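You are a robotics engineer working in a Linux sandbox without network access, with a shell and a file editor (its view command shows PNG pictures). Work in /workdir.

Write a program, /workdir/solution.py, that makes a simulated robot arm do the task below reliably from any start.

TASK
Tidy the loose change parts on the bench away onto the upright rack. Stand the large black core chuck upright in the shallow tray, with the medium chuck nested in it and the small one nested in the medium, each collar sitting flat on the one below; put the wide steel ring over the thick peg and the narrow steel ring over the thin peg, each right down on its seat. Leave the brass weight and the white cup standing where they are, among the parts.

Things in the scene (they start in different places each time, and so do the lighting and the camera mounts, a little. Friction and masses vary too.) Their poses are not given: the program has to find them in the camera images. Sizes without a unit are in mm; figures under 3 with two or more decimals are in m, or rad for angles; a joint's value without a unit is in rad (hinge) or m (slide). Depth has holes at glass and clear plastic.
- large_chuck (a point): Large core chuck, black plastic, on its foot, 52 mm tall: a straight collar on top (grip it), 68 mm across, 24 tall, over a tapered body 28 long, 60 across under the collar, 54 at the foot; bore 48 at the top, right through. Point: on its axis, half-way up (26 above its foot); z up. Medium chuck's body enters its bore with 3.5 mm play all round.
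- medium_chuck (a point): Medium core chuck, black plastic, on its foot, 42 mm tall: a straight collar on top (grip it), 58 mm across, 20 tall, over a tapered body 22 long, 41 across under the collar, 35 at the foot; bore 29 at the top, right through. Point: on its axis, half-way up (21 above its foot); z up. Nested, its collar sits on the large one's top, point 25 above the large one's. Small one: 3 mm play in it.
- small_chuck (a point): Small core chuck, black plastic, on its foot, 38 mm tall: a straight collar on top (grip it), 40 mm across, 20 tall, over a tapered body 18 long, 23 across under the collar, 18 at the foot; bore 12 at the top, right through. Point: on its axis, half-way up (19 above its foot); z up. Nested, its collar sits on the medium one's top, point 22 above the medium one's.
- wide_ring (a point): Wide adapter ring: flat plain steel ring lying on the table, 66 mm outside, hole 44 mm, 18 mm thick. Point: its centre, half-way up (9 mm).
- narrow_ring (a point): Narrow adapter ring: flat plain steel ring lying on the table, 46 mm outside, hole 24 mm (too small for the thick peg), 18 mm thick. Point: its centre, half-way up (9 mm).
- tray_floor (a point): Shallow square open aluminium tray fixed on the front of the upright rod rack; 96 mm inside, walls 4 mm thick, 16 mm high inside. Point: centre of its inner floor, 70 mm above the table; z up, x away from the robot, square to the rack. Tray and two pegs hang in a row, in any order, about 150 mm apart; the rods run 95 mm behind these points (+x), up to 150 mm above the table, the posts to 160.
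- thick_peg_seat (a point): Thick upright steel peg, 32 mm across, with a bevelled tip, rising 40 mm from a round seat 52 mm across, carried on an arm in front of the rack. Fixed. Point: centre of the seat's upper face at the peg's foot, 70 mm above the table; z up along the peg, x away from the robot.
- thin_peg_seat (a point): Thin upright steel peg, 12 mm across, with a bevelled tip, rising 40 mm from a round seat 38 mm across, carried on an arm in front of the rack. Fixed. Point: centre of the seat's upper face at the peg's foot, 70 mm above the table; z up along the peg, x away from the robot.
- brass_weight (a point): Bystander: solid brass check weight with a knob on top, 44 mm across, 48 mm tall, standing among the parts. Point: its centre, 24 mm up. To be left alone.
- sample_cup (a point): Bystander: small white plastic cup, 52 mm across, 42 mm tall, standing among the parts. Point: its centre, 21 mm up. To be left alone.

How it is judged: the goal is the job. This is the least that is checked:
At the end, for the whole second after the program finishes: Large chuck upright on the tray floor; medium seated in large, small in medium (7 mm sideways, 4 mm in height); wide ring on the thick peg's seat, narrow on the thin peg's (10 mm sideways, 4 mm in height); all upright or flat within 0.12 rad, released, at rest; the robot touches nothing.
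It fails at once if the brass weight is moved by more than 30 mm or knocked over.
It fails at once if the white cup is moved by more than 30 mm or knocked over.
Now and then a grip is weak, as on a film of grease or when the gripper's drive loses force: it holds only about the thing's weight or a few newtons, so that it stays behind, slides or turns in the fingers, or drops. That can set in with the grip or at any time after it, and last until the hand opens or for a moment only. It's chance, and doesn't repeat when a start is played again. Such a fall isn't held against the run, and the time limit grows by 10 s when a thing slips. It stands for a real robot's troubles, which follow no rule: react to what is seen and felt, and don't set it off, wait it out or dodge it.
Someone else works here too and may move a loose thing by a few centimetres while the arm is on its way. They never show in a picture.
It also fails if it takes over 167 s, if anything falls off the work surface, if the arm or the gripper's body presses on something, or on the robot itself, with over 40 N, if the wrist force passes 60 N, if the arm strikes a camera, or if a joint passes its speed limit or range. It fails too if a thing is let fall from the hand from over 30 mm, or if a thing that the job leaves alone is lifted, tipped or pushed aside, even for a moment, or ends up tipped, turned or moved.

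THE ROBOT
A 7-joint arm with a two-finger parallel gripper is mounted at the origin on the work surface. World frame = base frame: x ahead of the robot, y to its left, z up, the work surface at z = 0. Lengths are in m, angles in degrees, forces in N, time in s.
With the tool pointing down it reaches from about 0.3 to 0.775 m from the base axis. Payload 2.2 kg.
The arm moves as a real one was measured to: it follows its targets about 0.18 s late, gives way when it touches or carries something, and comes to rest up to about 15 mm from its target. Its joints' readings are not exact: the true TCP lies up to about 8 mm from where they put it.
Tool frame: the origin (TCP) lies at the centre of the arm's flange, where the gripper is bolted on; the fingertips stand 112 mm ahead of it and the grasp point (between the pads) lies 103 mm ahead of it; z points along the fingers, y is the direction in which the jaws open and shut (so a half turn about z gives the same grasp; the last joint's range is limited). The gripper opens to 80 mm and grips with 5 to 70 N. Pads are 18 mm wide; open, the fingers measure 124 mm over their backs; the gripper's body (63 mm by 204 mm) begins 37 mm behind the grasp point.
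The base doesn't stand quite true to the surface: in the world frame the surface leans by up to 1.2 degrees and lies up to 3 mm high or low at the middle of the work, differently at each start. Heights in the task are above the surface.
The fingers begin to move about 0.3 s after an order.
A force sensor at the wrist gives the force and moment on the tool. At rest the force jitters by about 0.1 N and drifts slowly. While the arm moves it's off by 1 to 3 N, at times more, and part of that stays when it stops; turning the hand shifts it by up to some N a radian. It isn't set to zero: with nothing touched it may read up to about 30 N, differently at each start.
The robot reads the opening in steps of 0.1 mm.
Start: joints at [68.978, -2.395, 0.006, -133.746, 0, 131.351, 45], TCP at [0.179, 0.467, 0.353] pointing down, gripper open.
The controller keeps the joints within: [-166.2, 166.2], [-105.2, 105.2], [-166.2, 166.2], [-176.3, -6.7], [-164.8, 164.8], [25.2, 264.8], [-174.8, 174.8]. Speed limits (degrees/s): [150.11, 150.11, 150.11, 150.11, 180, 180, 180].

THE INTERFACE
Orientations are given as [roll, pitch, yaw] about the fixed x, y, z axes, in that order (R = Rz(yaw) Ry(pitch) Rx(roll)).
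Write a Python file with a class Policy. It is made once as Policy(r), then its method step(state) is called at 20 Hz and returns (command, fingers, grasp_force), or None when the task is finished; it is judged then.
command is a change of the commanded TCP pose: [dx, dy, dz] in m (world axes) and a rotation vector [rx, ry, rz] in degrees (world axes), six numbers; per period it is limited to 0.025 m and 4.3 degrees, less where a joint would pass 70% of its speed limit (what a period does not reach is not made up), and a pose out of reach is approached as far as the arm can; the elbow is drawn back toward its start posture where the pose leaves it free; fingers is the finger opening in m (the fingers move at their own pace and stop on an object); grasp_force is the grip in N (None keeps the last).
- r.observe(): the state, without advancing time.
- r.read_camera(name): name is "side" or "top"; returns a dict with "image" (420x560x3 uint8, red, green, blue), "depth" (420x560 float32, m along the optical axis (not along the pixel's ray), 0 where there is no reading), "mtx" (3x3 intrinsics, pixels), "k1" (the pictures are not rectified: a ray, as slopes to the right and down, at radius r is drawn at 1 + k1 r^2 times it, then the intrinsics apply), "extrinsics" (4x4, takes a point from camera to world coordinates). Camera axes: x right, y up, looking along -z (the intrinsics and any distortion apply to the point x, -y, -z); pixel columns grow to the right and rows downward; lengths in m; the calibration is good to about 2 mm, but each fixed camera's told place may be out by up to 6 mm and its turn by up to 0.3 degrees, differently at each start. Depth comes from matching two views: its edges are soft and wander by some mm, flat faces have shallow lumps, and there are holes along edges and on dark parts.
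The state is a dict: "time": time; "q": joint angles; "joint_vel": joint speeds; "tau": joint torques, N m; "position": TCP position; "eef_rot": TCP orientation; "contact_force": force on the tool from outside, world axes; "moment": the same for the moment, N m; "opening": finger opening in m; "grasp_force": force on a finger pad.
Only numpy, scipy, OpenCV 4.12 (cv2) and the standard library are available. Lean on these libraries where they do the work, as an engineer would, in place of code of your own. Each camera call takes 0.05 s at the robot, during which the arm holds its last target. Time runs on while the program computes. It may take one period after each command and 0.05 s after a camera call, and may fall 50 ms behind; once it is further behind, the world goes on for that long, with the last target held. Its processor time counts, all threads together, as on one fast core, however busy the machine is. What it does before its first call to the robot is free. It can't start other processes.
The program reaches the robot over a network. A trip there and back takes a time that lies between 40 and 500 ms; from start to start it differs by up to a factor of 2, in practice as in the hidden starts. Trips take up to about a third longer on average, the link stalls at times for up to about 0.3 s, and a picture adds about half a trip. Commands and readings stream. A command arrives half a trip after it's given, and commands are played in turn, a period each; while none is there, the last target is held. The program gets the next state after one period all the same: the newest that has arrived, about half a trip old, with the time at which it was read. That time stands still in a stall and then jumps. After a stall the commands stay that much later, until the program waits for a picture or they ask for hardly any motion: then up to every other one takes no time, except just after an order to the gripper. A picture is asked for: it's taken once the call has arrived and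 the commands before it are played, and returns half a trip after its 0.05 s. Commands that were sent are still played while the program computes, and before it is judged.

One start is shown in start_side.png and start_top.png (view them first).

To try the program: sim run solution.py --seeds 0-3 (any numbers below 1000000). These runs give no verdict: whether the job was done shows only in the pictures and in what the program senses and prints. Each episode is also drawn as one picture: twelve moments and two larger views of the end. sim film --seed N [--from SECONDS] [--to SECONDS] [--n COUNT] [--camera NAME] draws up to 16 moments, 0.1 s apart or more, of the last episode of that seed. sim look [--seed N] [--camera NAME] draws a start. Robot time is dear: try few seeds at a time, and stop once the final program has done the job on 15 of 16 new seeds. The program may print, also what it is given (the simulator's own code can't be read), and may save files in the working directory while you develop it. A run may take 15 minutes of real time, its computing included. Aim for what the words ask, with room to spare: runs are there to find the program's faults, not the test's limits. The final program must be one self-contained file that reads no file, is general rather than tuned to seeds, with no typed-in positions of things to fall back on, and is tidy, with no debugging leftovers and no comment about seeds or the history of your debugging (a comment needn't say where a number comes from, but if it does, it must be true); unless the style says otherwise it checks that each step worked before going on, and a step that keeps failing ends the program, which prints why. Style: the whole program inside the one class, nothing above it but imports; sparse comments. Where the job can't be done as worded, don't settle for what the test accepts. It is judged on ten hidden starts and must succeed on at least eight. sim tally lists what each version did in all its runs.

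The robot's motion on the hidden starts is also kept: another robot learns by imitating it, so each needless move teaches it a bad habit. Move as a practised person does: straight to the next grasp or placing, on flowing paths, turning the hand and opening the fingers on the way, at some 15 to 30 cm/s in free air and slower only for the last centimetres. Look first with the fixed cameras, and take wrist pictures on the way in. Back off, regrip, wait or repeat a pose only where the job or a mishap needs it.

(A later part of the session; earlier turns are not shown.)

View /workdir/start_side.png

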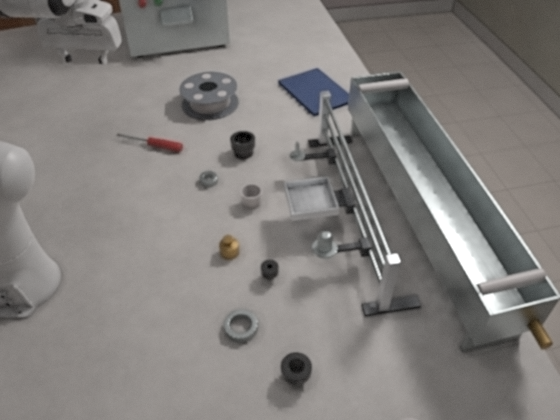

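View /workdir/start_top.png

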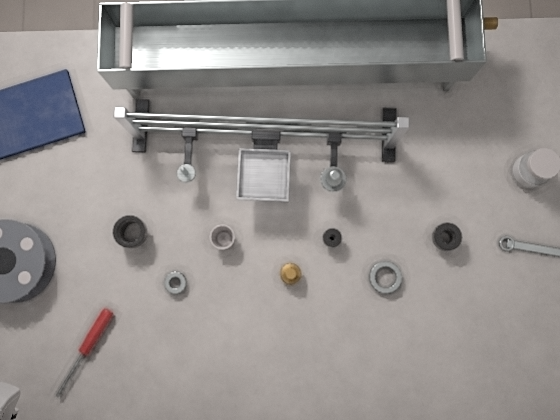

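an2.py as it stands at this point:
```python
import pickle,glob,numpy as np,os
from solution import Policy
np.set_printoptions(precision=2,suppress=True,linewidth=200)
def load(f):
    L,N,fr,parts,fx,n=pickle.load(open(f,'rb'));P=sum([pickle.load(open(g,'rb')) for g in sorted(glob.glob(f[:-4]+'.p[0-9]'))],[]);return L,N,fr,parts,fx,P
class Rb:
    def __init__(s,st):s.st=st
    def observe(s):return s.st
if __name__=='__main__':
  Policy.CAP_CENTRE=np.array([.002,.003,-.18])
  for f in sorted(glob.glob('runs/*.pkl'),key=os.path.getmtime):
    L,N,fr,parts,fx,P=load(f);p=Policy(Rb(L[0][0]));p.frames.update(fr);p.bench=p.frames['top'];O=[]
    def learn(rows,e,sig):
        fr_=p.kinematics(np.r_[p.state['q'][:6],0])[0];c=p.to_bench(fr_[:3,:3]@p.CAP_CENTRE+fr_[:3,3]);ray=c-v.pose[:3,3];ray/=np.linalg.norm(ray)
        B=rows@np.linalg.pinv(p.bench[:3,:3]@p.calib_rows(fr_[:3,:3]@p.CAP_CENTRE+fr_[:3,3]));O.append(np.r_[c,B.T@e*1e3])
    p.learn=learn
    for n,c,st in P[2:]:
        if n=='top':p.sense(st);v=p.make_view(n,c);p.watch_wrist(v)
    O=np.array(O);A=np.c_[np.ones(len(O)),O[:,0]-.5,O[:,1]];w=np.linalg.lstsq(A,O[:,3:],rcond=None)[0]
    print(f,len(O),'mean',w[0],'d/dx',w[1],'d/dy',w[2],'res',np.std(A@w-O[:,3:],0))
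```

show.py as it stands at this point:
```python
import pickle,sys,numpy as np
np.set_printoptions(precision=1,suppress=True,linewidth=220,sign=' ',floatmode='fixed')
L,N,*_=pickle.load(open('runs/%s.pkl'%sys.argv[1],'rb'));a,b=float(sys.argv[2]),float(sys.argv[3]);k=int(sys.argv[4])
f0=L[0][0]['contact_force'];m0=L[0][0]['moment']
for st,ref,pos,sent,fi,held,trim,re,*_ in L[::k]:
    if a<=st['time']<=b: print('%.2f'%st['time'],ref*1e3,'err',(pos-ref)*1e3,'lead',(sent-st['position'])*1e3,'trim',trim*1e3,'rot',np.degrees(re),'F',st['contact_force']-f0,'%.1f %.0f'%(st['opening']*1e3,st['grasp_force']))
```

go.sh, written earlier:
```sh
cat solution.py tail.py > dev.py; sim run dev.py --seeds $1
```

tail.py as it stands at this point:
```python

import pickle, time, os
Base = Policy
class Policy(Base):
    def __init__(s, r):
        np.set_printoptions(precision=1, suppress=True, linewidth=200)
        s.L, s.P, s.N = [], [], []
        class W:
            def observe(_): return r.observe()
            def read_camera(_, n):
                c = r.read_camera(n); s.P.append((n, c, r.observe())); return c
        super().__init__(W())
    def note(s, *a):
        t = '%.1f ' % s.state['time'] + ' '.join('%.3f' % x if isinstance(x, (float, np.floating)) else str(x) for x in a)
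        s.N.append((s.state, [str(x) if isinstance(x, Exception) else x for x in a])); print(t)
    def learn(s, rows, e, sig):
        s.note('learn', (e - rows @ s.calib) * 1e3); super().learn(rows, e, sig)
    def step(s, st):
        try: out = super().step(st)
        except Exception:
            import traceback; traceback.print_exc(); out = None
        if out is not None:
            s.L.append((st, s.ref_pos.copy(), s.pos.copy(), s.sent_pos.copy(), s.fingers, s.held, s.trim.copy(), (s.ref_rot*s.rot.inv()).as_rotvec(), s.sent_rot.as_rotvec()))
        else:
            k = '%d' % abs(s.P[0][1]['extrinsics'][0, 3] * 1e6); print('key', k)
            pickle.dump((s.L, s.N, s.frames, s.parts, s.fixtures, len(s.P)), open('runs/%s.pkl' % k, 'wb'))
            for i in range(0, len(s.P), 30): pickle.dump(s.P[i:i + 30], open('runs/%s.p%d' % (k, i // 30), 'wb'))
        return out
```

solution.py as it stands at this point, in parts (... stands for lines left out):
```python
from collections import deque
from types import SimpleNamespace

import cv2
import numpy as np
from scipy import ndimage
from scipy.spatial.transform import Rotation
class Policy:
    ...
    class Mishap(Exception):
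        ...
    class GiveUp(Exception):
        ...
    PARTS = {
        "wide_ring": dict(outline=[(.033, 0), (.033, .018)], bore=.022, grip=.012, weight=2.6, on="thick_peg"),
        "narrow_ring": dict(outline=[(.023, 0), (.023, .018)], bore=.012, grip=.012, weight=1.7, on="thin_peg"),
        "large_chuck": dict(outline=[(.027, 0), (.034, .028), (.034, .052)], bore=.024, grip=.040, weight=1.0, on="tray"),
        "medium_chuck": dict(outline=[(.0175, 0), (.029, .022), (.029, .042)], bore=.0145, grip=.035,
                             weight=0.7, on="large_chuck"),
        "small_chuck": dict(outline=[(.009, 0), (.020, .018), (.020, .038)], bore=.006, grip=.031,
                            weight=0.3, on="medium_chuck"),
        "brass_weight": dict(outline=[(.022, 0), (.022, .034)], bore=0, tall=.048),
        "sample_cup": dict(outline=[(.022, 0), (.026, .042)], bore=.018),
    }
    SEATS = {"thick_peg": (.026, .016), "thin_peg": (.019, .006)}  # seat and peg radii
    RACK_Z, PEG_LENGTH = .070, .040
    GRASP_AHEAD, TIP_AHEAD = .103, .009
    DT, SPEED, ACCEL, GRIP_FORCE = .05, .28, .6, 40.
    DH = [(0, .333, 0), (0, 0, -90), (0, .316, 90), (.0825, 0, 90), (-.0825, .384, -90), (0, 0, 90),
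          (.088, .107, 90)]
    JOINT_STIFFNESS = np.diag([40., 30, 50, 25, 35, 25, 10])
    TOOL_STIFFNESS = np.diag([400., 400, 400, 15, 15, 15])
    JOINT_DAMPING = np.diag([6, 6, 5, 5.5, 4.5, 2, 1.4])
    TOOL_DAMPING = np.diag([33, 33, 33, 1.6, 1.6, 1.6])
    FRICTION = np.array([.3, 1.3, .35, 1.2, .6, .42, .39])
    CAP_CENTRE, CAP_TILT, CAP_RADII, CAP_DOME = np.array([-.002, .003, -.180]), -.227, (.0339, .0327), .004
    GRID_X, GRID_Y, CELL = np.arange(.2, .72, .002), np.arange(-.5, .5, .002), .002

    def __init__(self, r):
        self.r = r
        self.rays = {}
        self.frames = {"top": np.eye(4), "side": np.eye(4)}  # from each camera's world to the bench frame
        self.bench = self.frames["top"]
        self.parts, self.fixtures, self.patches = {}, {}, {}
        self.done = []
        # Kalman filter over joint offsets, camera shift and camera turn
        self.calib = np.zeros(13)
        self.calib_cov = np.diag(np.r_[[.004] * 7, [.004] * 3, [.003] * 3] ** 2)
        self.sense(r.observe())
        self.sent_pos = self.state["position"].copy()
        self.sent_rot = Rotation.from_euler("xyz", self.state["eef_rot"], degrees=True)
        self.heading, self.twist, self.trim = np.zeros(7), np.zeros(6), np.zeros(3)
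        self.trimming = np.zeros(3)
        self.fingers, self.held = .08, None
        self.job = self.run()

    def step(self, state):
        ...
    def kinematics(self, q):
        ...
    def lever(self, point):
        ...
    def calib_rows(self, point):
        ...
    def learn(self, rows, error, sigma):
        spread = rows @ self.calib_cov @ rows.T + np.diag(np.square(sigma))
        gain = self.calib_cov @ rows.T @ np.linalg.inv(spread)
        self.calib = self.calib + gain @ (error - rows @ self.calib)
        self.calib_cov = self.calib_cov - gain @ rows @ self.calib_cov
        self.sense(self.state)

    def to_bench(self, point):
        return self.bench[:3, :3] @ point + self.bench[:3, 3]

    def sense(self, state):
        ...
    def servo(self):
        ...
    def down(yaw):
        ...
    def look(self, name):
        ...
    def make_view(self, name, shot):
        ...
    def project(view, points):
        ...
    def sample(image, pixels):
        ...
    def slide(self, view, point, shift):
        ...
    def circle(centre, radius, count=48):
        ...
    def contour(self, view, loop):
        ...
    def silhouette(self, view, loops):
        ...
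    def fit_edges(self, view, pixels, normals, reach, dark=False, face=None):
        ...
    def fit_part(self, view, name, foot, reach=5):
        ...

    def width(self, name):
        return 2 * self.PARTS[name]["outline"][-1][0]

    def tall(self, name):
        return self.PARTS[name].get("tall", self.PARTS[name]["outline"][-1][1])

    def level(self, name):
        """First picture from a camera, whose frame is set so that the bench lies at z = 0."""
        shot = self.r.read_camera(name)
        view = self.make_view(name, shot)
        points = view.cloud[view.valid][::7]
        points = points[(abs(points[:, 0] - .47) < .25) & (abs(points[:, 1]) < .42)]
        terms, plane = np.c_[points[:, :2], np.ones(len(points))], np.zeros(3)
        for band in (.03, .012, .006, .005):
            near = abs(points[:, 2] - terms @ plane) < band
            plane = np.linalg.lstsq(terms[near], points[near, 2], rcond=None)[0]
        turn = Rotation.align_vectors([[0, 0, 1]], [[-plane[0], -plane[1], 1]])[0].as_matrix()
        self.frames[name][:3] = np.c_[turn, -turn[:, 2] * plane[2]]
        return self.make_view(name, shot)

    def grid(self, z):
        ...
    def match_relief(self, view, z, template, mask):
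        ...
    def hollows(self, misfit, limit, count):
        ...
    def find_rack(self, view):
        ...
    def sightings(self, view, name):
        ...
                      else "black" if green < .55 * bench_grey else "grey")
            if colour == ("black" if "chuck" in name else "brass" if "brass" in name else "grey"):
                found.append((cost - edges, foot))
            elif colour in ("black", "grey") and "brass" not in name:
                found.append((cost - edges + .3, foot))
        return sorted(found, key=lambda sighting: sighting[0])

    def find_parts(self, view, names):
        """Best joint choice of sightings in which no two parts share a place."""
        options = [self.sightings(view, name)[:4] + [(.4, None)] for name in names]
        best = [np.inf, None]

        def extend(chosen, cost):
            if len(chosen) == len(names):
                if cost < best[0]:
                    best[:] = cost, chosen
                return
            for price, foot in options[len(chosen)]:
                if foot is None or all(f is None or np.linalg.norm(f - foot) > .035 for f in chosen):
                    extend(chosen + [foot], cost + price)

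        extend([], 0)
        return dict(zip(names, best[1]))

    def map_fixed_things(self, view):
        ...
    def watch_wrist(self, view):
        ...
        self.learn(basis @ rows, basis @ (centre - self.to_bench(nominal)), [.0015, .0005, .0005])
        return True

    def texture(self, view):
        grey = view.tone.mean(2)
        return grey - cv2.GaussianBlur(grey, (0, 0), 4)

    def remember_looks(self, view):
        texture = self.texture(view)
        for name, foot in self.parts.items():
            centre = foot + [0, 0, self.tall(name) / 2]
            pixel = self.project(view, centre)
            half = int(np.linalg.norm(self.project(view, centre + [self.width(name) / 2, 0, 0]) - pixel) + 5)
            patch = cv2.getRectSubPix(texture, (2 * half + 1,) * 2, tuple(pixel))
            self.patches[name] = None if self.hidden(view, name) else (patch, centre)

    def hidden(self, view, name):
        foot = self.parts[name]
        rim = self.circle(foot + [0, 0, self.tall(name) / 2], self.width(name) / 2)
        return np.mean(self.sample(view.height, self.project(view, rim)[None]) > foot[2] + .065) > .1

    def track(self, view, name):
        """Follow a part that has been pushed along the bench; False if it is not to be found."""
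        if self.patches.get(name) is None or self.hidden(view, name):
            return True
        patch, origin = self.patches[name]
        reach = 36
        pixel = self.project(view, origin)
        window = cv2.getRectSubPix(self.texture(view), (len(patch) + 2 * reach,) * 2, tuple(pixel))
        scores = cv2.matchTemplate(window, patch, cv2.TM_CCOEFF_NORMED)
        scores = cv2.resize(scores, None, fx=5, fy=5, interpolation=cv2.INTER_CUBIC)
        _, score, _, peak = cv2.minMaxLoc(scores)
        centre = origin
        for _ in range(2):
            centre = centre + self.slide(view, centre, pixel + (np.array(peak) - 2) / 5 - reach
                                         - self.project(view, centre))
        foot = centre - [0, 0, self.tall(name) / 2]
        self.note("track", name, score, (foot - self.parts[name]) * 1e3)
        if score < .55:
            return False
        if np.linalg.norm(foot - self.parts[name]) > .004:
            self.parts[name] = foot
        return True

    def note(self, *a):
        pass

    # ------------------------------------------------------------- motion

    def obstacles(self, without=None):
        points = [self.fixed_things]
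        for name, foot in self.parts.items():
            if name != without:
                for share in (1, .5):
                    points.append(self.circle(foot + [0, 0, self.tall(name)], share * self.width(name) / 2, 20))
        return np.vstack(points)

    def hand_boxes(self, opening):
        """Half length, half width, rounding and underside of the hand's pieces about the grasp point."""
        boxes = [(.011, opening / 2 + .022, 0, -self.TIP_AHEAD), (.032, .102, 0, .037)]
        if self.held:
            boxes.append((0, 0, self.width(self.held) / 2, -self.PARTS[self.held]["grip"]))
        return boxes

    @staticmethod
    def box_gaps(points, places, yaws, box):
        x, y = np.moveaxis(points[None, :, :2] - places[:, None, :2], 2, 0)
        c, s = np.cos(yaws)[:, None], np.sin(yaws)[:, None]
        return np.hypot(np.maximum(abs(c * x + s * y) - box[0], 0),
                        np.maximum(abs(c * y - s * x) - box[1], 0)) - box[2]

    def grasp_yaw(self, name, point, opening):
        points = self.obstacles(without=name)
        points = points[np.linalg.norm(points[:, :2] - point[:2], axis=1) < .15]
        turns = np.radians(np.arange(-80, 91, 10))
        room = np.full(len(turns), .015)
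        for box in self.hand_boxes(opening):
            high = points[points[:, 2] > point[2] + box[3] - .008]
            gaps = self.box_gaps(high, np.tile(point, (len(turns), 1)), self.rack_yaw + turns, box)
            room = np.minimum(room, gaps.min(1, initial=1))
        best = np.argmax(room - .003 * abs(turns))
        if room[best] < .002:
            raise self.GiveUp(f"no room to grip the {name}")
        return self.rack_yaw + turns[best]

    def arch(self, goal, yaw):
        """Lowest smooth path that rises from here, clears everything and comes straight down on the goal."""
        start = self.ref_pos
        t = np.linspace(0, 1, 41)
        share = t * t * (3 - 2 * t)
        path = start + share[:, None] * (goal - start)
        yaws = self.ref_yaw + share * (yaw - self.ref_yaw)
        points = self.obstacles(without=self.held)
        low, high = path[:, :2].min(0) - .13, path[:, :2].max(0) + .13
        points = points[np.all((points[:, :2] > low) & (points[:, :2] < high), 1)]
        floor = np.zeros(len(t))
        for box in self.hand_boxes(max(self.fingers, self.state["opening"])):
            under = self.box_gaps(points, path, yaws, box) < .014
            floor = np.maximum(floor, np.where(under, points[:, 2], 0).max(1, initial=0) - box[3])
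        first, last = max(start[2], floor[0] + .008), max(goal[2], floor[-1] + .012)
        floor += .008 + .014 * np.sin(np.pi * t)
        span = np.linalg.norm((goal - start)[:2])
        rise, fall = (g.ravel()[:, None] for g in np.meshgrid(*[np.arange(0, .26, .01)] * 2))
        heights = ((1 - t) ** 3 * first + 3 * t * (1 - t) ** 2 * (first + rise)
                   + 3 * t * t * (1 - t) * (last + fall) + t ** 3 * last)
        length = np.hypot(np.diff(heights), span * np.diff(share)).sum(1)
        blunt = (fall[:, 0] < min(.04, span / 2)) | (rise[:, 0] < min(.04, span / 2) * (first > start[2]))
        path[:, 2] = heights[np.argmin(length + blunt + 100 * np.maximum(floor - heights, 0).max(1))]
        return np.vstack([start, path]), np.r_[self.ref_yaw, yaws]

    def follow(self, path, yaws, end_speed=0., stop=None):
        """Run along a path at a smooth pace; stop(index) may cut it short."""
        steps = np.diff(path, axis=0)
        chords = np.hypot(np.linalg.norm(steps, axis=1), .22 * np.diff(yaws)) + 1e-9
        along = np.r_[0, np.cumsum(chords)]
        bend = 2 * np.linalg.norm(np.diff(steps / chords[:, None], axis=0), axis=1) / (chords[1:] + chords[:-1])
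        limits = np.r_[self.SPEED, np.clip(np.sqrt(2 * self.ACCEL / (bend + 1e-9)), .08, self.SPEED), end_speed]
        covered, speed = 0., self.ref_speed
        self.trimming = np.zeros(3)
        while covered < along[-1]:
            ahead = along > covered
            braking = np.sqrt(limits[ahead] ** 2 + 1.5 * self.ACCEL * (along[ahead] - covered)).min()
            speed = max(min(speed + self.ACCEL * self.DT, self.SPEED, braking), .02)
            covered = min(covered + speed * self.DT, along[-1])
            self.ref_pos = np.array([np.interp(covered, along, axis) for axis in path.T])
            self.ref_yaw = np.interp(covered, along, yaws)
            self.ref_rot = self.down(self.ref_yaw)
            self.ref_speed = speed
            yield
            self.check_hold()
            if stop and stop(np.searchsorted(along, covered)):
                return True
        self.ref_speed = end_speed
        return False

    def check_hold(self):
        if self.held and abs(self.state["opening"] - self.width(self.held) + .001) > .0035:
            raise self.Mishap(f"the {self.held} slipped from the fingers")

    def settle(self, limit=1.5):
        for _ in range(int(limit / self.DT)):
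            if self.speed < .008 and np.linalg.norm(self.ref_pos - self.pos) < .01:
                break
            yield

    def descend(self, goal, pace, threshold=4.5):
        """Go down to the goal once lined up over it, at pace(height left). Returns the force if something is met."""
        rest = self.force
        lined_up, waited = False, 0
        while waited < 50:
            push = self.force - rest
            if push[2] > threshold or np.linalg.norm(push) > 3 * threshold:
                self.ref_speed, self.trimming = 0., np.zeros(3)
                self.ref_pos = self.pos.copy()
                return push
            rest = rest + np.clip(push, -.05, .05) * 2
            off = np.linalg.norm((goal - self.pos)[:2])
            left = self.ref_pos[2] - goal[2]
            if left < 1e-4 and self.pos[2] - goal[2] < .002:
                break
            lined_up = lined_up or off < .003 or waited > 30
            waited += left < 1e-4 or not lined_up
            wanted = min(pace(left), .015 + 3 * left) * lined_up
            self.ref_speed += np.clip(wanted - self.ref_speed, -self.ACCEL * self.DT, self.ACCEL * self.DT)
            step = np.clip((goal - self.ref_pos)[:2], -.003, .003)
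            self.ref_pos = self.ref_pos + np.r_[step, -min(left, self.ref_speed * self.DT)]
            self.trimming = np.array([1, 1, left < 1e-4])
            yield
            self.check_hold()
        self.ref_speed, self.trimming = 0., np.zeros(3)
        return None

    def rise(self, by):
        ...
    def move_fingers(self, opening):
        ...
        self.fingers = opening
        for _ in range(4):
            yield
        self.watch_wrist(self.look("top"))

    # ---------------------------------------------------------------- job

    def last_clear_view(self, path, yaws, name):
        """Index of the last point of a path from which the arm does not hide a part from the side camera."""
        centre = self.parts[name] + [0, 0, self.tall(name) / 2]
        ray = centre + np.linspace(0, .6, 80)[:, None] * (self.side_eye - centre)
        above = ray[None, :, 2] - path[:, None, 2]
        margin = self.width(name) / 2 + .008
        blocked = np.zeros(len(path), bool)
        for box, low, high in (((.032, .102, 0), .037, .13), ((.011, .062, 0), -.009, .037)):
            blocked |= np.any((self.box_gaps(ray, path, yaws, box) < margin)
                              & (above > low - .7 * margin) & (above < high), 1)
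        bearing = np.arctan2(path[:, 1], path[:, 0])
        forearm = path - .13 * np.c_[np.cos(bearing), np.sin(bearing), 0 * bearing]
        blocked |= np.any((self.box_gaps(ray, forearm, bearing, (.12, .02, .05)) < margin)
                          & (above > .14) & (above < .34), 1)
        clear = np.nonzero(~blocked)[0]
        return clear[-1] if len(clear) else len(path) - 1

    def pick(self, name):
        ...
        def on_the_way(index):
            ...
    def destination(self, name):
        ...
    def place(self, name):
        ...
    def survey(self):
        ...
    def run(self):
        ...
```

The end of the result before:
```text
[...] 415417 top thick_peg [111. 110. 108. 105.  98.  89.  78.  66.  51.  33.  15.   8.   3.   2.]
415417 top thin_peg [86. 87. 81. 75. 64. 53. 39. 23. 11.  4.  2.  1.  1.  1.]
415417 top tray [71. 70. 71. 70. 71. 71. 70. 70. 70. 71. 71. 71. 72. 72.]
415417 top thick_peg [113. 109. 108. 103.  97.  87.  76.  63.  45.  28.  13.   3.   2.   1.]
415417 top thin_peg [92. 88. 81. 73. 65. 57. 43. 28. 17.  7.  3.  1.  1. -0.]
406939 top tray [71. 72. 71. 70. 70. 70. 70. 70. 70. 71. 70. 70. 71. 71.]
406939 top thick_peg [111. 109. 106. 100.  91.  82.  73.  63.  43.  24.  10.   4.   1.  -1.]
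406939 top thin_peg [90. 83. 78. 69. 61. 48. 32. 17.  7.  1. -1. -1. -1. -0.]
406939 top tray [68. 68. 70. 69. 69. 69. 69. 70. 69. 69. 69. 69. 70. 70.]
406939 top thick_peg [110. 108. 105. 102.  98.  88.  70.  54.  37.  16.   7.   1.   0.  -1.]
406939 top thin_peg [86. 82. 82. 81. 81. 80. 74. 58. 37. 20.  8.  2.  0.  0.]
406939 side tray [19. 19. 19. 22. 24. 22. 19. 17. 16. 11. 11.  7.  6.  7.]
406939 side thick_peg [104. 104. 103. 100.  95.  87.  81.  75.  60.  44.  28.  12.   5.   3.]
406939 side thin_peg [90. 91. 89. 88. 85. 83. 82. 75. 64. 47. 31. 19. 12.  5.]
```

```bash
cd /workdir; cat > an5.py <<'E'
from an2 import *
import cv2
L,N,fr,parts,fx,P=load('runs/420223.pkl');p=Policy(Rb(L[0][0]));p.frames.update(fr);p.bench=p.frames['top'];r=[]
for n,c,st in P:
    if st['time']>28.5:
        v=p.make_view(n,c);f,s=p.fit_part(v,'large_chuck',parts['large_chuck'],6);print(n,st['time'],(f-parts['large_chuck'])*1e3,s)
        r.append(cv2.resize(cv2.getRectSubPix(v.image[...,::-1].copy(),(80,80),tuple(p.project(v,f+[0,0,.04]))),None,fx=4,fy=4,interpolation=cv2.INTER_CUBIC))
cv2.imwrite('a.png',np.hstack(r).clip(0,255).astype('u1'))
E
python3 an5.py; python3 show.py 420223 28 29.3 1 | sed 's/lead.*rot/rot/'
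```

View /workdir/a.png

```text
side 29.4833 [-0.81 -6.14  0.  ] 0.20864086
top 32.75 [4.39 3.37 0.  ] 0.33224085
side 38.125 [-15.88 -14.68   0.  ] 0.20118934
side 40.5417 [-13.86 -11.31   0.  ] 0.34134683
top 40.6917 [-4.45 -6.34  0.  ] 0.27985334
28.07 [ 633.2   20.0  103.3] err [ 0.2  0.6  1.4] rot [ 0.1 -0.1  0.4] F [-2.4  0.1  0.7] 67.6 0
28.12 [ 633.2   20.0  103.3] err [ 0.2  0.6  0.5] rot [ 0.0 -0.1  0.4] F [-2.3  0.2  0.6] 70.6 0
28.17 [ 633.2   20.0  104.8] err [ 0.1  0.5 -2.6] rot [ 0.0 -0.1  0.4] F [-2.5  0.2 -0.0] 75.2 0
28.22 [ 633.2   20.0  107.8] err [-0.0  0.4 -7.3] rot [ 0.1 -0.1  0.4] F [-2.3  0.4 -0.1] 78.3 0
28.26 [ 633.2   20.0  112.3] err [ -0.2   0.4 -13.2] rot [ 0.1 -0.2  0.5] F [-2.6 -0.2 -0.0] 79.3 0
28.32 [ 633.2   20.0  118.3] err [ -0.4   0.3 -20.7] rot [ 0.1 -0.2  0.5] F [-2.4 -0.2 -0.2] 79.8 0
28.35 [ 633.2   20.0  125.8] err [ -0.4   0.3 -28.6] rot [ 0.1 -0.2  0.4] F [-3.7  0.7  5.2] 79.9 3
28.42 [ 633.2   20.0  134.8] err [  0.0   0.4 -37.1] rot [ 0.1 -0.2  0.4] F [-2.7 -0.3 -0.4] 79.9 0
28.46 [ 632.0   18.6  144.9] err [  1.8   1.8 -46.7] rot [ 0.1 -0.1  0.4] F [-2.8 -0.2 -0.2] 80.0 0
28.52 [ 625.9   11.0  151.6] err [  9.3   9.4 -51.7] rot [ 0.1  0.1  0.4] F [-2.4  0.0 -0.4] 80.0 0
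28.57 [ 617.7    0.7  154.5] err [ 19.1  19.6 -51.9] rot [ 0.1  0.3  0.3] F [-2.8 -0.3 -1.1] 80.0 0
28.62 [608.9 -10.2 155.3] err [ 29.3  30.4 -47.7] rot [ 0.1  0.5  0.3] F [-2.9 -0.2 -1.5] 80.0 0
28.67 [600.1 -21.1 155.0] err [ 39.0  41.1 -42.2] rot [ 0.1  0.5  0.3] F [-2.2  0.1 -1.1] 80.0 0
28.71 [591.4 -31.9 154.0] err [ 48.1  51.3 -35.1] rot [ 0.1  0.6  0.3] F [-3.2  0.5 -0.8] 80.0 0
28.77 [582.7 -42.8 152.4] err [ 56.7  59.1 -23.9] rot [ 0.1  0.6  0.4] F [-1.5  1.4  1.2] 80.0 0
28.82 [574.0 -53.6 150.4] err [ 64.1  65.0 -14.2] rot [ 0.1  0.6  0.4] F [-1.1  1.9  0.8] 80.0 0
28.86 [565.4 -64.3 148.0] err [70.2 69.7 -6.6] rot [ 0.1  0.6  0.5] F [-0.9  1.8  2.0] 80.0 0
28.93 [556.7 -75.0 145.4] err [ 71.2  67.4   1.2] rot [ 0.1  0.4  0.5] F [-1.8  1.1  1.8] 80.0 0
28.97 [548.2 -85.7 142.4] err [ 72.8  68.2   5.3] rot [ 0.1  0.1  0.6] F [-2.0  0.6  1.2] 80.0 0
29.02 [539.6 -96.3 139.2] err [ 71.9  66.1   8.4] rot [ 0.1 -0.3  0.7] F [-1.6  0.2  0.5] 80.0 0
29.07 [ 531.1 -106.9  135.8] err [ 70.5  63.7  10.5] rot [ 0.1 -0.6  0.8] F [-1.9  0.2  0.2] 80.0 0
29.12 [ 522.7 -117.4  132.0] err [ 68.9  61.4  11.8] rot [ 0.2 -0.8  0.9] F [-1.9 -0.0  0.2] 80.0 0
29.17 [ 514.3 -127.9  128.1] err [ 67.4  59.5  12.7] rot [ 0.2 -0.9  0.9] F [-2.8  0.1  0.5] 80.0 0
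29.21 [ 505.9 -138.3  123.8] err [ 67.6  60.1  13.9] rot [ 0.2 -1.0  0.9] F [-3.4  0.4 -0.5] 80.0 0
29.26 [ 497.6 -148.6  119.3] err [ 66.4  59.2  14.3] rot [ 0.3 -1.0  0.9] F [-2.9  0.3 -0.2] 80.0 0
```

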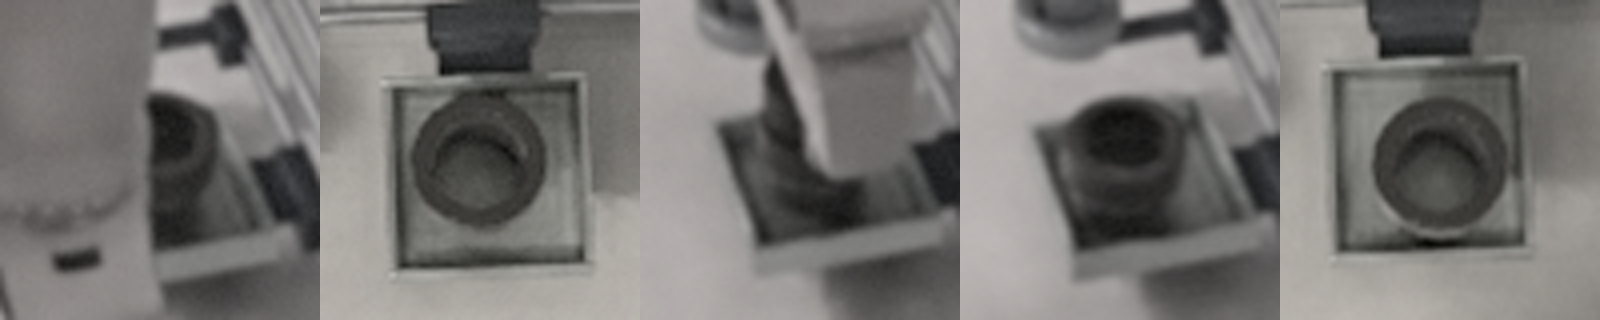

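```bash
cd /workdir; python3 - <<'E'
s=open('solution.py').read()
s=s.replace("np.array([-.002, .003, -.180]), -.227, (.0339, .0327), .004","np.array([.0016, .0023, -.181]), -.227, (.0339, .0327), .003")
s=s.replace('''        self.calib_cov = self.calib_cov - gain @ rows @ self.calib_cov
        self.sense(self.state)
''','''        self.calib_cov = self.calib_cov - gain @ rows @ self.calib_cov
        before = self.pos
        self.sense(self.state)
        self.ref_pos = self.ref_pos + self.pos - before
        self.trail = deque([(pos + self.pos - before, rot) for pos, rot in self.trail], self.trail.maxlen)
''')
a=s.index("    def remember_looks");b=s.index("    def note(")
s=s[:a]+'''    def remember_looks(self, view):
        texture = self.texture(view)
        self.patches = {}
        for name, foot in self.parts.items():
            if name not in self.done and not self.hidden(view, name):
                centre = foot + [0, 0, self.tall(name) / 2]
                pixel = self.project(view, centre)
                half = int(np.linalg.norm(self.project(view, centre + [self.width(name) / 2, 0, 0]) - pixel) + 5)
                self.patches[name] = cv2.getRectSubPix(texture, (2 * half + 1,) * 2, tuple(pixel)), centre

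    def heights_on(self, view, centre, radius):
        return self.sample(view.height, self.project(view, self.circle(centre, radius))[None])[0]

    def hidden(self, view, name, foot=None):
        foot = self.parts[name] if foot is None else foot
        heights = self.heights_on(view, foot + [0, 0, self.tall(name) / 2], self.width(name) / 2 + .004)
        return np.mean(heights > (.2 if foot[2] > .05 else .07)) > .06

    def track(self, view, name):
        """Follow a part that has been pushed along the bench; False if it is in view but not to be found."""
        if name not in self.patches or self.hidden(view, name):
            self.note("hidden", name)
            return True
        patch, centre = self.patches[name]
        reach = 36
        pixel = self.project(view, centre)
        window = cv2.getRectSubPix(self.texture(view), (len(patch) + 2 * reach,) * 2, tuple(pixel))
        scores = cv2.matchTemplate(window, patch, cv2.TM_CCOEFF_NORMED)
        _, score, _, peak = cv2.minMaxLoc(cv2.resize(scores, None, fx=5, fy=5, interpolation=cv2.INTER_CUBIC))
        pixel = pixel + (np.array(peak) - 2) / 5 - reach
        for _ in range(2):
            centre = centre + self.slide(view, centre, pixel - self.project(view, centre))
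        foot = centre - [0, 0, self.tall(name) / 2]
        if score < .85 or np.linalg.norm(foot - self.parts[name]) > .002:
            self.note("track", name, score, (foot - self.parts[name]) * 1e3)
        if score > .7 and np.linalg.norm(foot - self.parts[name]) > .004:
            self.parts[name] = foot
        return score > .7

    def ring_is_home(self, view, name):
        face = self.destination(name) + [0, 0, self.tall(name)]
        heights = self.heights_on(view, face, (self.width(name) / 2 + self.PARTS[name]["bore"]) / 2)
        self.note("ring", name, np.percentile(heights, [10, 50, 90]) * 1e3)
        return np.median(heights) > .06 and np.percentile(heights, 80) < .098

    def stack_in_tray(self, view):
        """The chucks that stand nested in the tray, and the foot of each."""
        stack = {}
        foot = self.parts["large_chuck"] if "large_chuck" in self.done else self.fixtures["tray"]
        top = max(self.heights_on(view, foot + [0, 0, .07], r).max() for r in np.arange(0, .04, .003))
        for name in self.CHUCKS:
            foot = foot + [0, 0, self.nesting(name)]
            stack[name] = self.parts[name] if name in self.done else foot
            if abs(top + .003 - foot[2] - self.tall(name)) < .009:
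                loops = [self.circle(stack[n] + [0, 0, z], r, 96) for n in stack for r, z in self.PARTS[n]["outline"]]
                reach = 5 if name in self.done else 12
                shift, score = self.fit_edges(view, *self.silhouette(view, loops), reach, dark=True)
                shift = self.slide(view, stack["large_chuck"] + [0, 0, .05], shift)
                self.note("stack", view.name, name, top * 1e3, shift * 1e3, score)
                return {n: f + shift for n, f in stack.items()} if score > .18 else {}
        self.note("stack", view.name, None, top * 1e3)
        return {}

    def check_rack(self, view):
        """Make sure that what was put away and is now in view is still as it should be."""
        for name in self.RINGS:
            if name in self.done and not self.hidden(view, name) and not self.ring_is_home(view, name):
                raise self.Mishap(f"the {name} is not on its seat")
        nested = [name for name in self.CHUCKS if name in self.done]
        if nested and not self.hidden(view, nested[0]):
            stack = self.stack_in_tray(view)
            if list(stack) != nested:
                raise self.Mishap(f"the {nested[-1]} is not seated")
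            shift = stack[nested[0]] - self.parts[nested[0]]
            for name in nested:
                self.parts[name] = self.parts[name] + shift * (1 if np.linalg.norm(shift) > .003 else .5)

'''+s[b:]
s=s.replace('''    SEATS =''','''    RINGS, CHUCKS = ("wide_ring", "narrow_ring"), ("large_chuck", "medium_chuck", "small_chuck")
    SEATS =''')
s=s.replace('''    def level(self''','''    def nesting(self, name):
        """Height of a part's foot above the foot of the thing it is put on."""
        base = self.PARTS[name]["on"]
        return self.tall(base) - self.PARTS[name]["outline"][1][1] if base in self.PARTS else 0

    def destination(self, name):
        base = self.PARTS[name]["on"]
        return {**self.parts, **self.fixtures}[base] + [0, 0, self.nesting(name)]

    def level(self''')
s=s.replace('''    def find_parts(self, view, names):
        """Best joint choice of sightings in which no two parts share a place."""
        options = [self.sightings(view, name)[:4] + [(.4, None)] for name in names]
''','''    def find_parts(self, view, names):
        """Best joint choice of sightings in which no two parts share a place."""
        options = [self.sightings(view, name)[:4] + [(.35, None)] for name in names]
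''')
s=s.replace("        return dict(zip(names, best[1]))","        return {name: foot for name, foot in zip(names, best[1]) if foot is not None}")
a=s.index("    def descend");
s=s[:a]+'''    def descend(self, goal, pace, firm):
        """Line up over the goal and go down to it; True if something is met on the way.

        pace and firm give the speed and the force that counts as a touch, by the height left.
        """
        rest, lined_up, waited = self.force, False, 0
        while waited < 40:
            push = self.force - rest
            above, left = self.pos[2] - goal[2], self.ref_pos[2] - goal[2]
            if push[2] > firm(above) or np.linalg.norm(push) > 15:
                self.halt()
                return True
            if left < 1e-4 and above < .002:
                break
            rest = rest + np.clip(push, -.04, .04)
            lined_up = lined_up or np.linalg.norm((goal - self.pos)[:2]) < .003 or waited > 25
            waited += left < 1e-4 or not lined_up
            wanted = min(pace(left), .015 + 4 * left) * lined_up
            self.ref_speed += np.clip(wanted - self.ref_speed, -self.ACCEL * self.DT, self.ACCEL * self.DT)
            step = np.clip(.5 * (goal - self.ref_pos)[:2], -.002, .002)
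            self.ref_pos = self.ref_pos + np.r_[step, -min(left, self.ref_speed * self.DT)]
            self.trimming = np.array([1, 1, left < 1e-4])
            yield
            self.check_hold()
        self.ref_speed = 0.
        return False

    def halt(self):
        """Stay where the hand is now."""
        self.ref_pos, self.ref_speed = self.pos.copy(), 0.
        self.trail = deque([(self.ref_pos, self.ref_rot)] * 4, 4)
        self.twist, self.trimming = np.zeros(6), np.zeros(3)
        self.trim[2] = 0

    def brake(self):
        for _ in range(int(self.ref_speed / (2 * self.ACCEL * self.DT))):
            self.ref_speed -= 2 * self.ACCEL * self.DT
            self.ref_pos = self.ref_pos + self.twist[:3] * self.ref_speed * self.DT / (
                np.linalg.norm(self.twist[:3]) + 1e-6)
            yield
        self.ref_speed = 0.

    def order_fingers(self, opening):
        """Order the fingers and, as they take a moment to start, look at the wrist meanwhile."""
        self.fingers = opening
        for _ in range(4):
            yield
        view = self.look("top")
        self.watch_wrist(view)
        return view

    def release(self):
        name, self.held = self.held, None
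        yield from self.order_fingers(min(.08, self.width(name) + .018))
        self.parts[name] = self.pos + self.rot.apply(self.in_hand)
        for _ in range(30):
            if self.state["opening"] > self.width(name) + .003:
                return
            yield
        raise self.GiveUp("the fingers do not open")

    # ---------------------------------------------------------------- job

'''+s[s.index("    def last_clear_view"):s.index("    def pick(")]+'''    def approach(self, name):
        """Go to just above a part, with a last look on the way in case it has been moved."""
        grip = np.array([0, 0, self.PARTS[name]["grip"]])
        opening = min(.08, self.width(name) + .03)
        point = self.parts[name] + grip
        hover = point if self.calibrated else np.r_[point[0], np.clip(point[1], -.32, .32), point[2] + .045]
        path, yaws = self.arch(hover, self.grasp_yaw(name, point, opening))
        look_at = self.last_clear_view(path, yaws, name)
        pace = .05 * self.calibrated

        def on_the_way(index):
            nonlocal look_at
            if self.pos[2] > path[1, 2] - .005 or index > 10:
                self.fingers = opening
            if index < look_at:
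                return False
            look_at, view = np.inf, self.look("side")
            for other in self.patches:
                if other not in self.done and not self.track(view, other) and other == name:
                    raise self.Mishap(f"the {name} is no longer where it was")
            return np.any(self.parts[name] + grip != point)

        index = yield from self.follow(path, yaws, pace, on_the_way)
        if index is not None:
            shift, point = self.parts[name] + grip - point, self.parts[name] + grip
            path, yaws = np.vstack([self.ref_pos, path[index:]]), np.r_[self.ref_yaw, yaws[index:]]
            ramp = np.sin(np.clip(np.linspace(0, 1.3, len(path)), 0, 1) * np.pi / 2) ** 2
            path, yaws = path + ramp[:, None] * shift, yaws + ramp * (self.grasp_yaw(name, point, opening) - yaws[-1])
            if len(path) < 6 or np.any(path[:, 2] < self.floor(path, yaws) + .004):
                yield from self.brake()
                path, yaws = self.arch(point if self.calibrated else hover + shift, yaws[-1])
            self.fingers = opening
            yield from self.follow(path, yaws, pace)
        if not self.calibrated:
            yield from self.settle()
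            self.calibrated = self.watch_wrist(self.look("top"))
            if not self.calibrated:
                raise self.Mishap("the wrist was not seen")
            if np.linalg.norm((point - self.ref_pos)[:2]) > .015:
                yield from self.follow(*self.arch(point, self.ref_yaw))
        return point

    def pick(self, name):
        point = yield from self.approach(name)
        yield from self.descend(point, pace=lambda left: .07, firm=lambda above: 5)
        self.note("down", name, (self.pos - point) * 1e3)
        if self.pos[2] - point[2] > .006:
            raise self.Mishap(f"the fingers met something over the {name}")
        view = yield from self.grip(name)
        self.in_hand = self.rot.inv().apply(self.parts[name] - self.pos) * [1, 0, 1]  # the jaws centre it in y
        self.check_rack(view)

    def grip(self, name):
        wide = self.state["opening"]
        view = yield from self.order_fingers(0.)
        for _ in range(40):
            before = self.state
            yield
            if (self.state["time"] > before["time"] and before["opening"] < wide - .003
                    and before["opening"] - self.state["opening"] < .0003):
                break
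        self.note("gripped", name, self.state["opening"] * 1e3, self.state["grasp_force"])
        if abs(self.state["opening"] - self.width(name) + .001) > .0028:
            raise self.Mishap(f"the fingers missed the {name}")
        self.held = name
        return view

    def set_down(self, foot, yaw):
        """Carry the held part to a place and lower it until it touches; returns how far above it stopped."""
        goal = foot - self.down(yaw).apply(self.in_hand)
        yield from self.follow(*self.arch(goal, yaw), end_speed=.04)
        yield from self.descend(goal - [0, 0, .007], pace=lambda left: .055 if left > .014 else .025,
                                firm=lambda above: 3 if above < .011 else 6)
        self.note("touch", self.held, (self.pos - goal) * 1e3)
        return self.pos[2] - goal[2]

    def place(self, name):
        foot = self.destination(name)
        if (yield from self.set_down(foot, self.rack_yaw)) > .013:
            raise self.Mishap(f"the {name} did not go down")
        yield from self.release()
        self.parts[name][2] = foot[2]
        self.done.append(name)

    def withdraw(self, x):
        """Draw the hand back toward the base until the top camera sees past it."""
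        y = np.clip(self.ref_pos[1], -.25, .25)
        yield from self.follow(*self.arch(np.array([x, y, max(self.ref_pos[2], .14)]), self.ref_yaw))

    def recover(self):
        yield from self.brake()
        if self.held and self.holding():
            try:
                yield from self.set_down(self.parts[self.held], self.ref_yaw)
                yield from self.release()
            except self.Mishap:
                yield from self.brake()
        self.held, self.fingers = None, .08
        if self.ref_pos[2] < .06:
            while self.state["opening"] < .075:
                yield
        yield from self.withdraw(.3)
        yield from self.settle()
        top = self.look("top")
        self.calibrated = self.watch_wrist(top) or self.calibrated
        self.take_stock(top)
        self.remember_looks(self.look("side"))

    def take_stock(self, top):
        """Find out which parts are put away and where the others stand."""
        home = self.stack_in_tray(top)
        home.update({name: self.destination(name) for name in self.RINGS if self.ring_is_home(top, name)})
        self.done = list(home)
        found = self.find_parts(top, [name for name in self.PARTS if name not in home])
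        self.note("stock", self.done, {n: ((f - self.parts.get(n, f)) * 1e3) for n, f in found.items()})
        self.parts.update({**found, **home})
        for name in self.RINGS + self.CHUCKS:
            if name not in found and name not in home:
                raise self.GiveUp(f"the {name} is not to be seen")

    def survey(self):
        top, side = self.level("top"), self.level("side")
        self.find_rack(top)
        self.take_stock(top)
        self.map_fixed_things(top)
        shift = np.median([self.parts[name] - self.fit_part(side, name, self.parts[name], reach=9)[0]
                           for name in self.CHUCKS], 0)
        self.frames["side"][:3, 3] += shift
        side.pose[:3, 3] += shift
        self.side_eye = side.pose[:3, 3]
        self.remember_looks(side)

    def next_part(self):
        """Rings first, the nearer one leading: a chuck in the tray would crowd the hand at the pegs."""
        rings = sorted(self.RINGS, key=lambda name: np.linalg.norm(self.parts[name] - self.pos))
        return next((name for name in [*rings, *self.CHUCKS] if name not in self.done), None)

    def run(self):
        self.survey()
        self.sense(self.r.observe())
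        self.ref_rot, self.ref_yaw = self.rot, self.rot.as_euler("xyz")[2]
        self.halt()
        failures = Counter()
        while True:
            name = self.next_part()
            try:
                if name is None:
                    yield from self.withdraw(self.fixtures["tray"][0] - .2)
                    yield from self.settle(.3)
                    self.check_rack(self.look("top"))
                    print("All parts are on the rack.")
                    return
                yield from self.pick(name)
                yield from self.place(name)
            except self.Mishap as why:
                self.note("MISHAP", why)
                failures[name] += 1
                if failures[name] > 4:
                    raise self.GiveUp(f"{why}, after repeated tries") from None
                yield from self.recover()
'''
s=s.replace("import deque","import Counter, deque").replace("self.fingers, self.held = .08, None","self.fingers, self.held, self.calibrated = .08, None, False")
s=s.replace('''            if stop and stop(np.searchsorted(along, covered)):
                return True
        self.ref_speed = end_speed
        return False
''','''            index = np.searchsorted(along, covered)
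            if stop and stop(index):
                return index
        self.ref_speed = end_speed
''')
s=s.replace('''    def check_hold(self):
        if self.held and abs(self.state["opening"] - self.width(self.held) + .001) > .0035:
''','''    def holding(self):
        return abs(self.state["opening"] - self.width(self.held) + .001) < .0035

    def check_hold(self):
        if self.held and not self.holding():
''')
a=s.index("        points = self.obstacles(without=self.held)");b=s.index("        first, last =")
body=s[a:b]
s=s[:a]+"        floor = self.floor(path, yaws)\n"+s[b:]
s=s.replace("    def arch(",'    def floor(self, path, yaws):\n        """Lowest height of the grasp point at which the hand clears everything, along a path."""\n'+body.replace("len(t)","len(path)")+"        return floor\n\n    def arch(")
s=s.replace('''        self.ref_speed = end_speed
''','''        self.ref_speed = end_speed
        return None
''')
open('solution.py','w').write(s)
s=open('tail.py').read()
s=s.replace("    def learn(s, rows, e, sig):\n        s.note('learn', (e - rows @ s.calib) * 1e3); super().learn(rows, e, sig)\n","")
s=s.replace("        if out is not None:\n","""        w = bool(s.held) and st['grasp_force'] < 36
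        if w != getattr(s, 'w', False): s.w = w; s.note('weak' if w else 'strong', s.held, st['grasp_force'], st['opening'] * 1e3)
        if out is not None:
""")
open('tail.py','w').write(s)
E
mkdir old; mv runs/* old; bash go.sh 0-3
```

```text
seed 0: ran (42.41 s, 0.59 s of it while the program computed)
  peaks (forces smoothed over 0.04 s; joint_speed as a share of its limit): {'wrist_N': 4.72, 'joint_speed': 0.43}
  printed:
    0.0 stack top None 78.811
    0.0 ring wide_ring [-3.  41.  61.6]
    0.0 ring narrow_ring [16.8 41.  63.8]
    0.0 stock [] {'wide_ring': array([0., 0., 0.]), 'narrow_ring': array([0., 0., 0.]), 'large_chuck': array([0., 0., 0.]), 'medium_chuck': array([0., 0., 0.]), 'small_chuck': array([0., 0., 0.]), 'brass_weight': array([0., 0., 0.]), 'sample_cup': array([0., 0., 0.])}
    4.7 down wide_ring [ 0.1 -1.9  1.9]
    5.4 gripped wide_ring 64.152 39.960
    8.5 touch wide_ring [-0.3  0.6  0.8]
    11.7 down narrow_ring [0.1 0.8 0.9]
    12.6 gripped narrow_ring 45.036 39.993
    12.6 ring wide_ring [55.8 67.9 80.7]
    15.8 touch narrow_ring [0.4 0.6 0.3]
    17.9 hidden medium_chuck
    19.7 down large_chuck [-0.4 -0.4  1. ]
    20.4 gripped large_chuck 67.500 40.000
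    20.4 ring wide_ring [60.5 75.8 80.3]
    20.4 ring narrow_ring [77.6 83.2 87.5]
    23.4 touch large_chuck [-0.5  0.7  0.2]
    26.6 down medium_chuck [-0.1  0.2  1.4]
    27.5 gripped medium_chuck 57.348 39.992
    27.5 ring wide_ring [65.9 78.  81.4]
    27.5 ring narrow_ring [56.7 78.8 84.3]
    27.5 stack top large_chuck 118.522 [-2.9  1.3  0. ] 0.312
    30.5 touch medium_chuck [ 0.4 -0.   0.1]
    34.5 down small_chuck [-0.5  1.1 -0.2]
    35.5 gripped small_chuck 39.420 39.978
    35.5 ring wide_ring [56.3 73.1 82.1]
    35.5 ring narrow_ring [74.  80.8 84.5]
    35.5 stack top medium_chuck 142.912 [3.4 0.7 0. ] 0.338
    38.7 touch small_chuck [0.7 0.  0. ]
    41.0 ring wide_ring [62.7 75.2 81.3]
    41.0 ring narrow_ring [70.6 81.6 87.4]
    41.0 stack top small_chuck 161.656 [-0.  -0.3  0. ] 0.337
    All parts are on the rack.
    key 417773
seed 1: ran (50.53 s, 0.73 s of it while the program computed)
  peaks (forces smoothed over 0.04 s; joint_speed as a share of its limit): {'wrist_N': 6.61, 'joint_speed': 0.42}
  printed:
    0.0 stack top None 76.160
    0.0 ring wide_ring [ 4.7 27.  43.9]
    0.0 ring narrow_ring [ 9.  38.7 52.8]
    0.0 stock [] {'wide_ring': array([0., 0., 0.]), 'narrow_ring': array([0., 0., 0.]), 'large_chuck': array([0., 0., 0.]), 'medium_chuck': array([0., 0., 0.]), 'small_chuck': array([0., 0., 0.]), 'brass_weight': array([0., 0., 0.]), 'sample_cup': array([0., 0., 0.])}
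    2.9 hidden large_chuck
    2.9 track sample_cup 0.752 [-0.9  1.   0. ]
    5.4 down narrow_ring [-0.5 -0.5  1.5]
    6.2 gripped narrow_ring 44.820 40.251
    9.5 touch narrow_ring [0.  0.9 1.2]
    11.2 hidden large_chuck
    11.2 track sample_cup 0.806 [0.7 1.3 0. ]
    12.8 down wide_ring [-0.9  1.1  1.2]
    13.4 gripped wide_ring 64.152 39.959
    13.4 ring narrow_ring [30.3 58.  82.8]
    13.4 MISHAP the narrow_ring is not on its seat
    14.8 touch wide_ring [-0.1  1.   0. ]
    17.8 stack top None 77.574
    17.8 ring wide_ring [ 7.3 32.4 50.2]
    17.8 ring narrow_ring [45.3 69.4 80. ]
    17.8 stock ['narrow_ring'] {'wide_ring': array([ 0.3,  0. , -0.2]), 'large_chuck': array([ 0.2, -0.4,  0. ]), 'medium_chuck': array([ 0.7, -0.8,  0. ]), 'small_chuck': array([ 0.5, -0.3,  0. ]), 'brass_weight': array([ 0.1, -0.1,  0. ]), 'sample_cup': array([ 4.4, -4.6,  0. ])}
    19.1 hidden medium_chuck
    19.1 hidden brass_weight
    19.1 hidden sample_cup
    20.6 down wide_ring [-1.2  1.4  1.4]
    21.3 gripped wide_ring 64.152 39.972
    21.3 ring narrow_ring [46.  73.5 81. ]
    25.4 touch wide_ring [ 0.1 -0.5 -0.8]
    28.8 down large_chuck [-0.6 -1.4  1.6]
    29.4 gripped large_chuck 66.420 39.437
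    29.4 ring wide_ring [70.4 78.  81.6]
    29.4 ring narrow_ring [30.  72.4 81. ]
    32.4 touch large_chuck [0.4 0.3 0.2]
    34.3 hidden small_chuck
    34.3 hidden sample_cup
    35.7 down medium_chuck [-0.5  0.9  1.6]
    36.4 gripped medium_chuck 58.104 39.988
    36.4 ring wide_ring [70.4 81.3 87.4]
    36.4 ring narrow_ring [28.1 72.5 79.2]
    36.4 stack top large_chuck 116.220 [2.5 0.7 0. ] 0.337
    39.7 touch medium_chuck [ 0.1 -0.2 -0.4]
    43.2 down small_chuck [-1.6  0.1  1.1]
    44.0 gripped small_chuck 38.880 39.997
    44.0 ring wide_ring [65.3 81.1 84.5]
    44.0 ring narrow_ring [36.4 73.6 81.2]
    44.0 stack top medium_chuck 142.052 [2.  0.7 0. ] 0.388
    46.8 touch small_chuck [ 0.9 -0.4 -0.1]
    49.1 ring wide_ring [71.2 80.3 86.9]
    49.1 ring narrow_ring [37.9 71.6 81.9]
    49.1 stack top small_chuck 163.689 [1.  0.3 0. ] 0.384
    All parts are on the rack.
    key 420223
seed 2: ran (42.73 s, 0.57 s of it while the program computed)
  peaks (forces smoothed over 0.04 s; joint_speed as a share of its limit): {'wrist_N': 5.29, 'joint_speed': 0.41}; upsets: ['chuck_large was moved 19 mm at 2.8 s']
  printed:
    0.0 stack top None 80.577
    0.0 ring wide_ring [ 8.9 20.5 55.7]
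    0.0 ring narrow_ring [15.8 35.1 44.1]
    0.0 stock [] {'wide_ring': array([0., 0., 0.]), 'narrow_ring': array([0., 0., 0.]), 'large_chuck': array([0., 0., 0.]), 'medium_chuck': array([0., 0., 0.]), 'small_chuck': array([0., 0., 0.]), 'brass_weight': array([0., 0., 0.]), 'sample_cup': array([0., 0., 0.])}
    3.5 hidden large_chuck
    3.5 hidden medium_chuck
    3.5 hidden small_chuck
    6.3 down narrow_ring [-0.7 -0.3  0.8]
    7.2 gripped narrow_ring 45.684 39.993
    10.2 touch narrow_ring [-0.6  0.4  0.7]
    12.3 hidden large_chuck
    12.3 hidden small_chuck
    13.9 down wide_ring [-0.7  1.   1. ]
    14.6 gripped wide_ring 64.908 39.983
    14.6 ring narrow_ring [49.5 74.1 82.2]
    17.9 touch wide_ring [-0.3  0.   0.8]
    19.9 track large_chuck 0.990 [16.8 -9.1  0. ]
    19.9 hidden small_chuck
    21.2 down large_chuck [-0.4 -0.7  2. ]
    21.8 gripped large_chuck 68.256 39.991
    21.8 ring wide_ring [49.5 71.5 80.2]
    21.8 ring narrow_ring [63.3 77.6 83.8]
    24.1 touch large_chuck [-0.1 -0.3  0.8]
    27.4 down medium_chuck [-0.1 -0.4  1.2]
    28.2 gripped medium_chuck 56.700 39.998
    28.2 ring wide_ring [57.1 71.1 82.6]
    28.2 ring narrow_ring [52.2 69.2 82.9]
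    28.2 stack top large_chuck 119.887 [-2.9 -4.8  0. ] 0.299
    31.1 touch medium_chuck [ 0.9 -0.   0.5]
    34.2 down small_chuck [-0.1 -0.6  1.9]
    35.0 gripped small_chuck 38.664 39.986
    35.0 ring wide_ring [63.3 69.1 81.2]
    35.0 ring narrow_ring [51.2 69.1 79.9]
    35.0 stack top medium_chuck 143.123 [-1.7 -0.7  0. ] 0.321
    35.2 weak small_chuck 11.835 38.880
    39.0 touch small_chuck [ 1.4  0.3 -4.2]
    39.0 strong None 9.700 38.988
    41.4 ring wide_ring [62.9 79.7 86.9]
    41.4 ring narrow_ring [60.4 71.5 84.8]
    41.4 stack top small_chuck 164.002 [-0.8 -0.5  0. ] 0.348
    All parts are on the rack.
    key 406939
seed 3: ran (47.28 s, 0.7 s of it while the program computed)
  peaks (forces smoothed over 0.04 s; joint_speed as a share of its limit): {'wrist_N': 5.92, 'joint_speed': 0.43}; upsets: ['chuck_large was moved 25 mm at 1.9 s']
  printed:
    0.0 stack top None 80.663
    0.0 ring wide_ring [16.7 33.  53.4]
    0.0 ring narrow_ring [ 4.9 56.9 67.7]
    0.0 stock [] {'wide_ring': array([0., 0., 0.]), 'narrow_ring': array([0., 0., 0.]), 'large_chuck': array([0., 0., 0.]), 'medium_chuck': array([0., 0., 0.]), 'small_chuck': array([0., 0., 0.]), 'brass_weight': array([0., 0., 0.]), 'sample_cup': array([0., 0., 0.])}
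    2.6 track large_chuck 0.970 [-13.2  20.5   0. ]
    4.8 down narrow_ring [-0.2 -0.4  1.5]
    5.6 gripped narrow_ring 45.036 39.999
    8.7 touch narrow_ring [-0.7  0.2  1.3]
    11.5 down wide_ring [0.2 0.3 1. ]
    12.2 gripped wide_ring 64.260 39.867
    12.2 ring narrow_ring [47.9 77.  82.6]
    15.7 touch wide_ring [-1.   0.2  0. ]
    19.1 hidden large_chuck
    20.0 down large_chuck [-0.7 -0.8  1.7]
    20.6 gripped large_chuck 68.040 39.997
    20.6 ring wide_ring [53.8 76.8 81.9]
    20.6 ring narrow_ring [60.3 79.6 84.8]
    23.8 touch large_chuck [ 0.2  0.2 -0.6]
    25.4 track brass_weight 0.824 [0.5 0.8 0. ]
    26.6 down medium_chuck [ 0.3 -0.4  1.3]
    27.3 gripped medium_chuck 57.024 40.000
    27.3 ring wide_ring [46.7 76.4 82.4]
    27.3 ring narrow_ring [61.2 75.5 83. ]
    27.3 stack top large_chuck 116.453 [4.8 3.2 0. ] 0.255
    30.0 touch medium_chuck [0.2 0.3 0.2]
    33.5 down small_chuck [-0.6  0.9  0.8]
    34.3 gripped small_chuck 39.096 39.992
    34.3 ring wide_ring [63.2 75.8 82.5]
    34.3 ring narrow_ring [65.3 79.3 84.2]
    34.3 stack top medium_chuck 141.255 [0.5 0.8 0. ] 0.333
    34.4 weak small_chuck 22.441 38.772
    34.7 MISHAP the small_chuck slipped from the fingers
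    34.9 strong None 0.000 1.512
    37.0 stack top medium_chuck 143.222 [-0.   0.3  0. ] 0.334
    37.0 ring wide_ring [48.2 74.2 83. ]
    37.0 ring narrow_ring [65.1 77.4 84.5]
    37.0 stock ['large_chuck', 'medium_chuck', 'wide_ring', 'narrow_ring'] {'small_chuck': array([0.6, 5.7, 0. ]), 'brass_weight': array([-0.2,  0. ,  0. ]), 'sample_cup': array([-0.2, -0.4,  0. ])}
    38.1 hidden brass_weight
    39.6 down small_chuck [-1.3  0.4  1.1]
    40.3 gripped small_chuck 38.556 39.988
    40.3 ring wide_ring [56.1 74.5 82.3]
    40.3 ring narrow_ring [66.3 78.1 83.4]
    40.3 stack top medium_chuck 142.429 [0.2 0.  0. ] 0.329
    43.5 touch small_chuck [ 1.2  0.2 -0.1]
    45.9 ring wide_ring [63.3 76.2 81.5]
    45.9 ring narrow_ring [65.5 77.8 83. ]
    45.9 stack top small_chuck 162.154 [-1.   0.5  0. ] 0.342
    All parts are on the rack.
    key 399847
seed 0 drawn, picture: /workdir/pics/film_49_0.png
seed 1 drawn, picture: /workdir/pics/film_49_1.png
seed 2 drawn, picture: /workdir/pics/film_49_2.png
seed 3 drawn, picture: /workdir/pics/film_49_3.png
4 run
```

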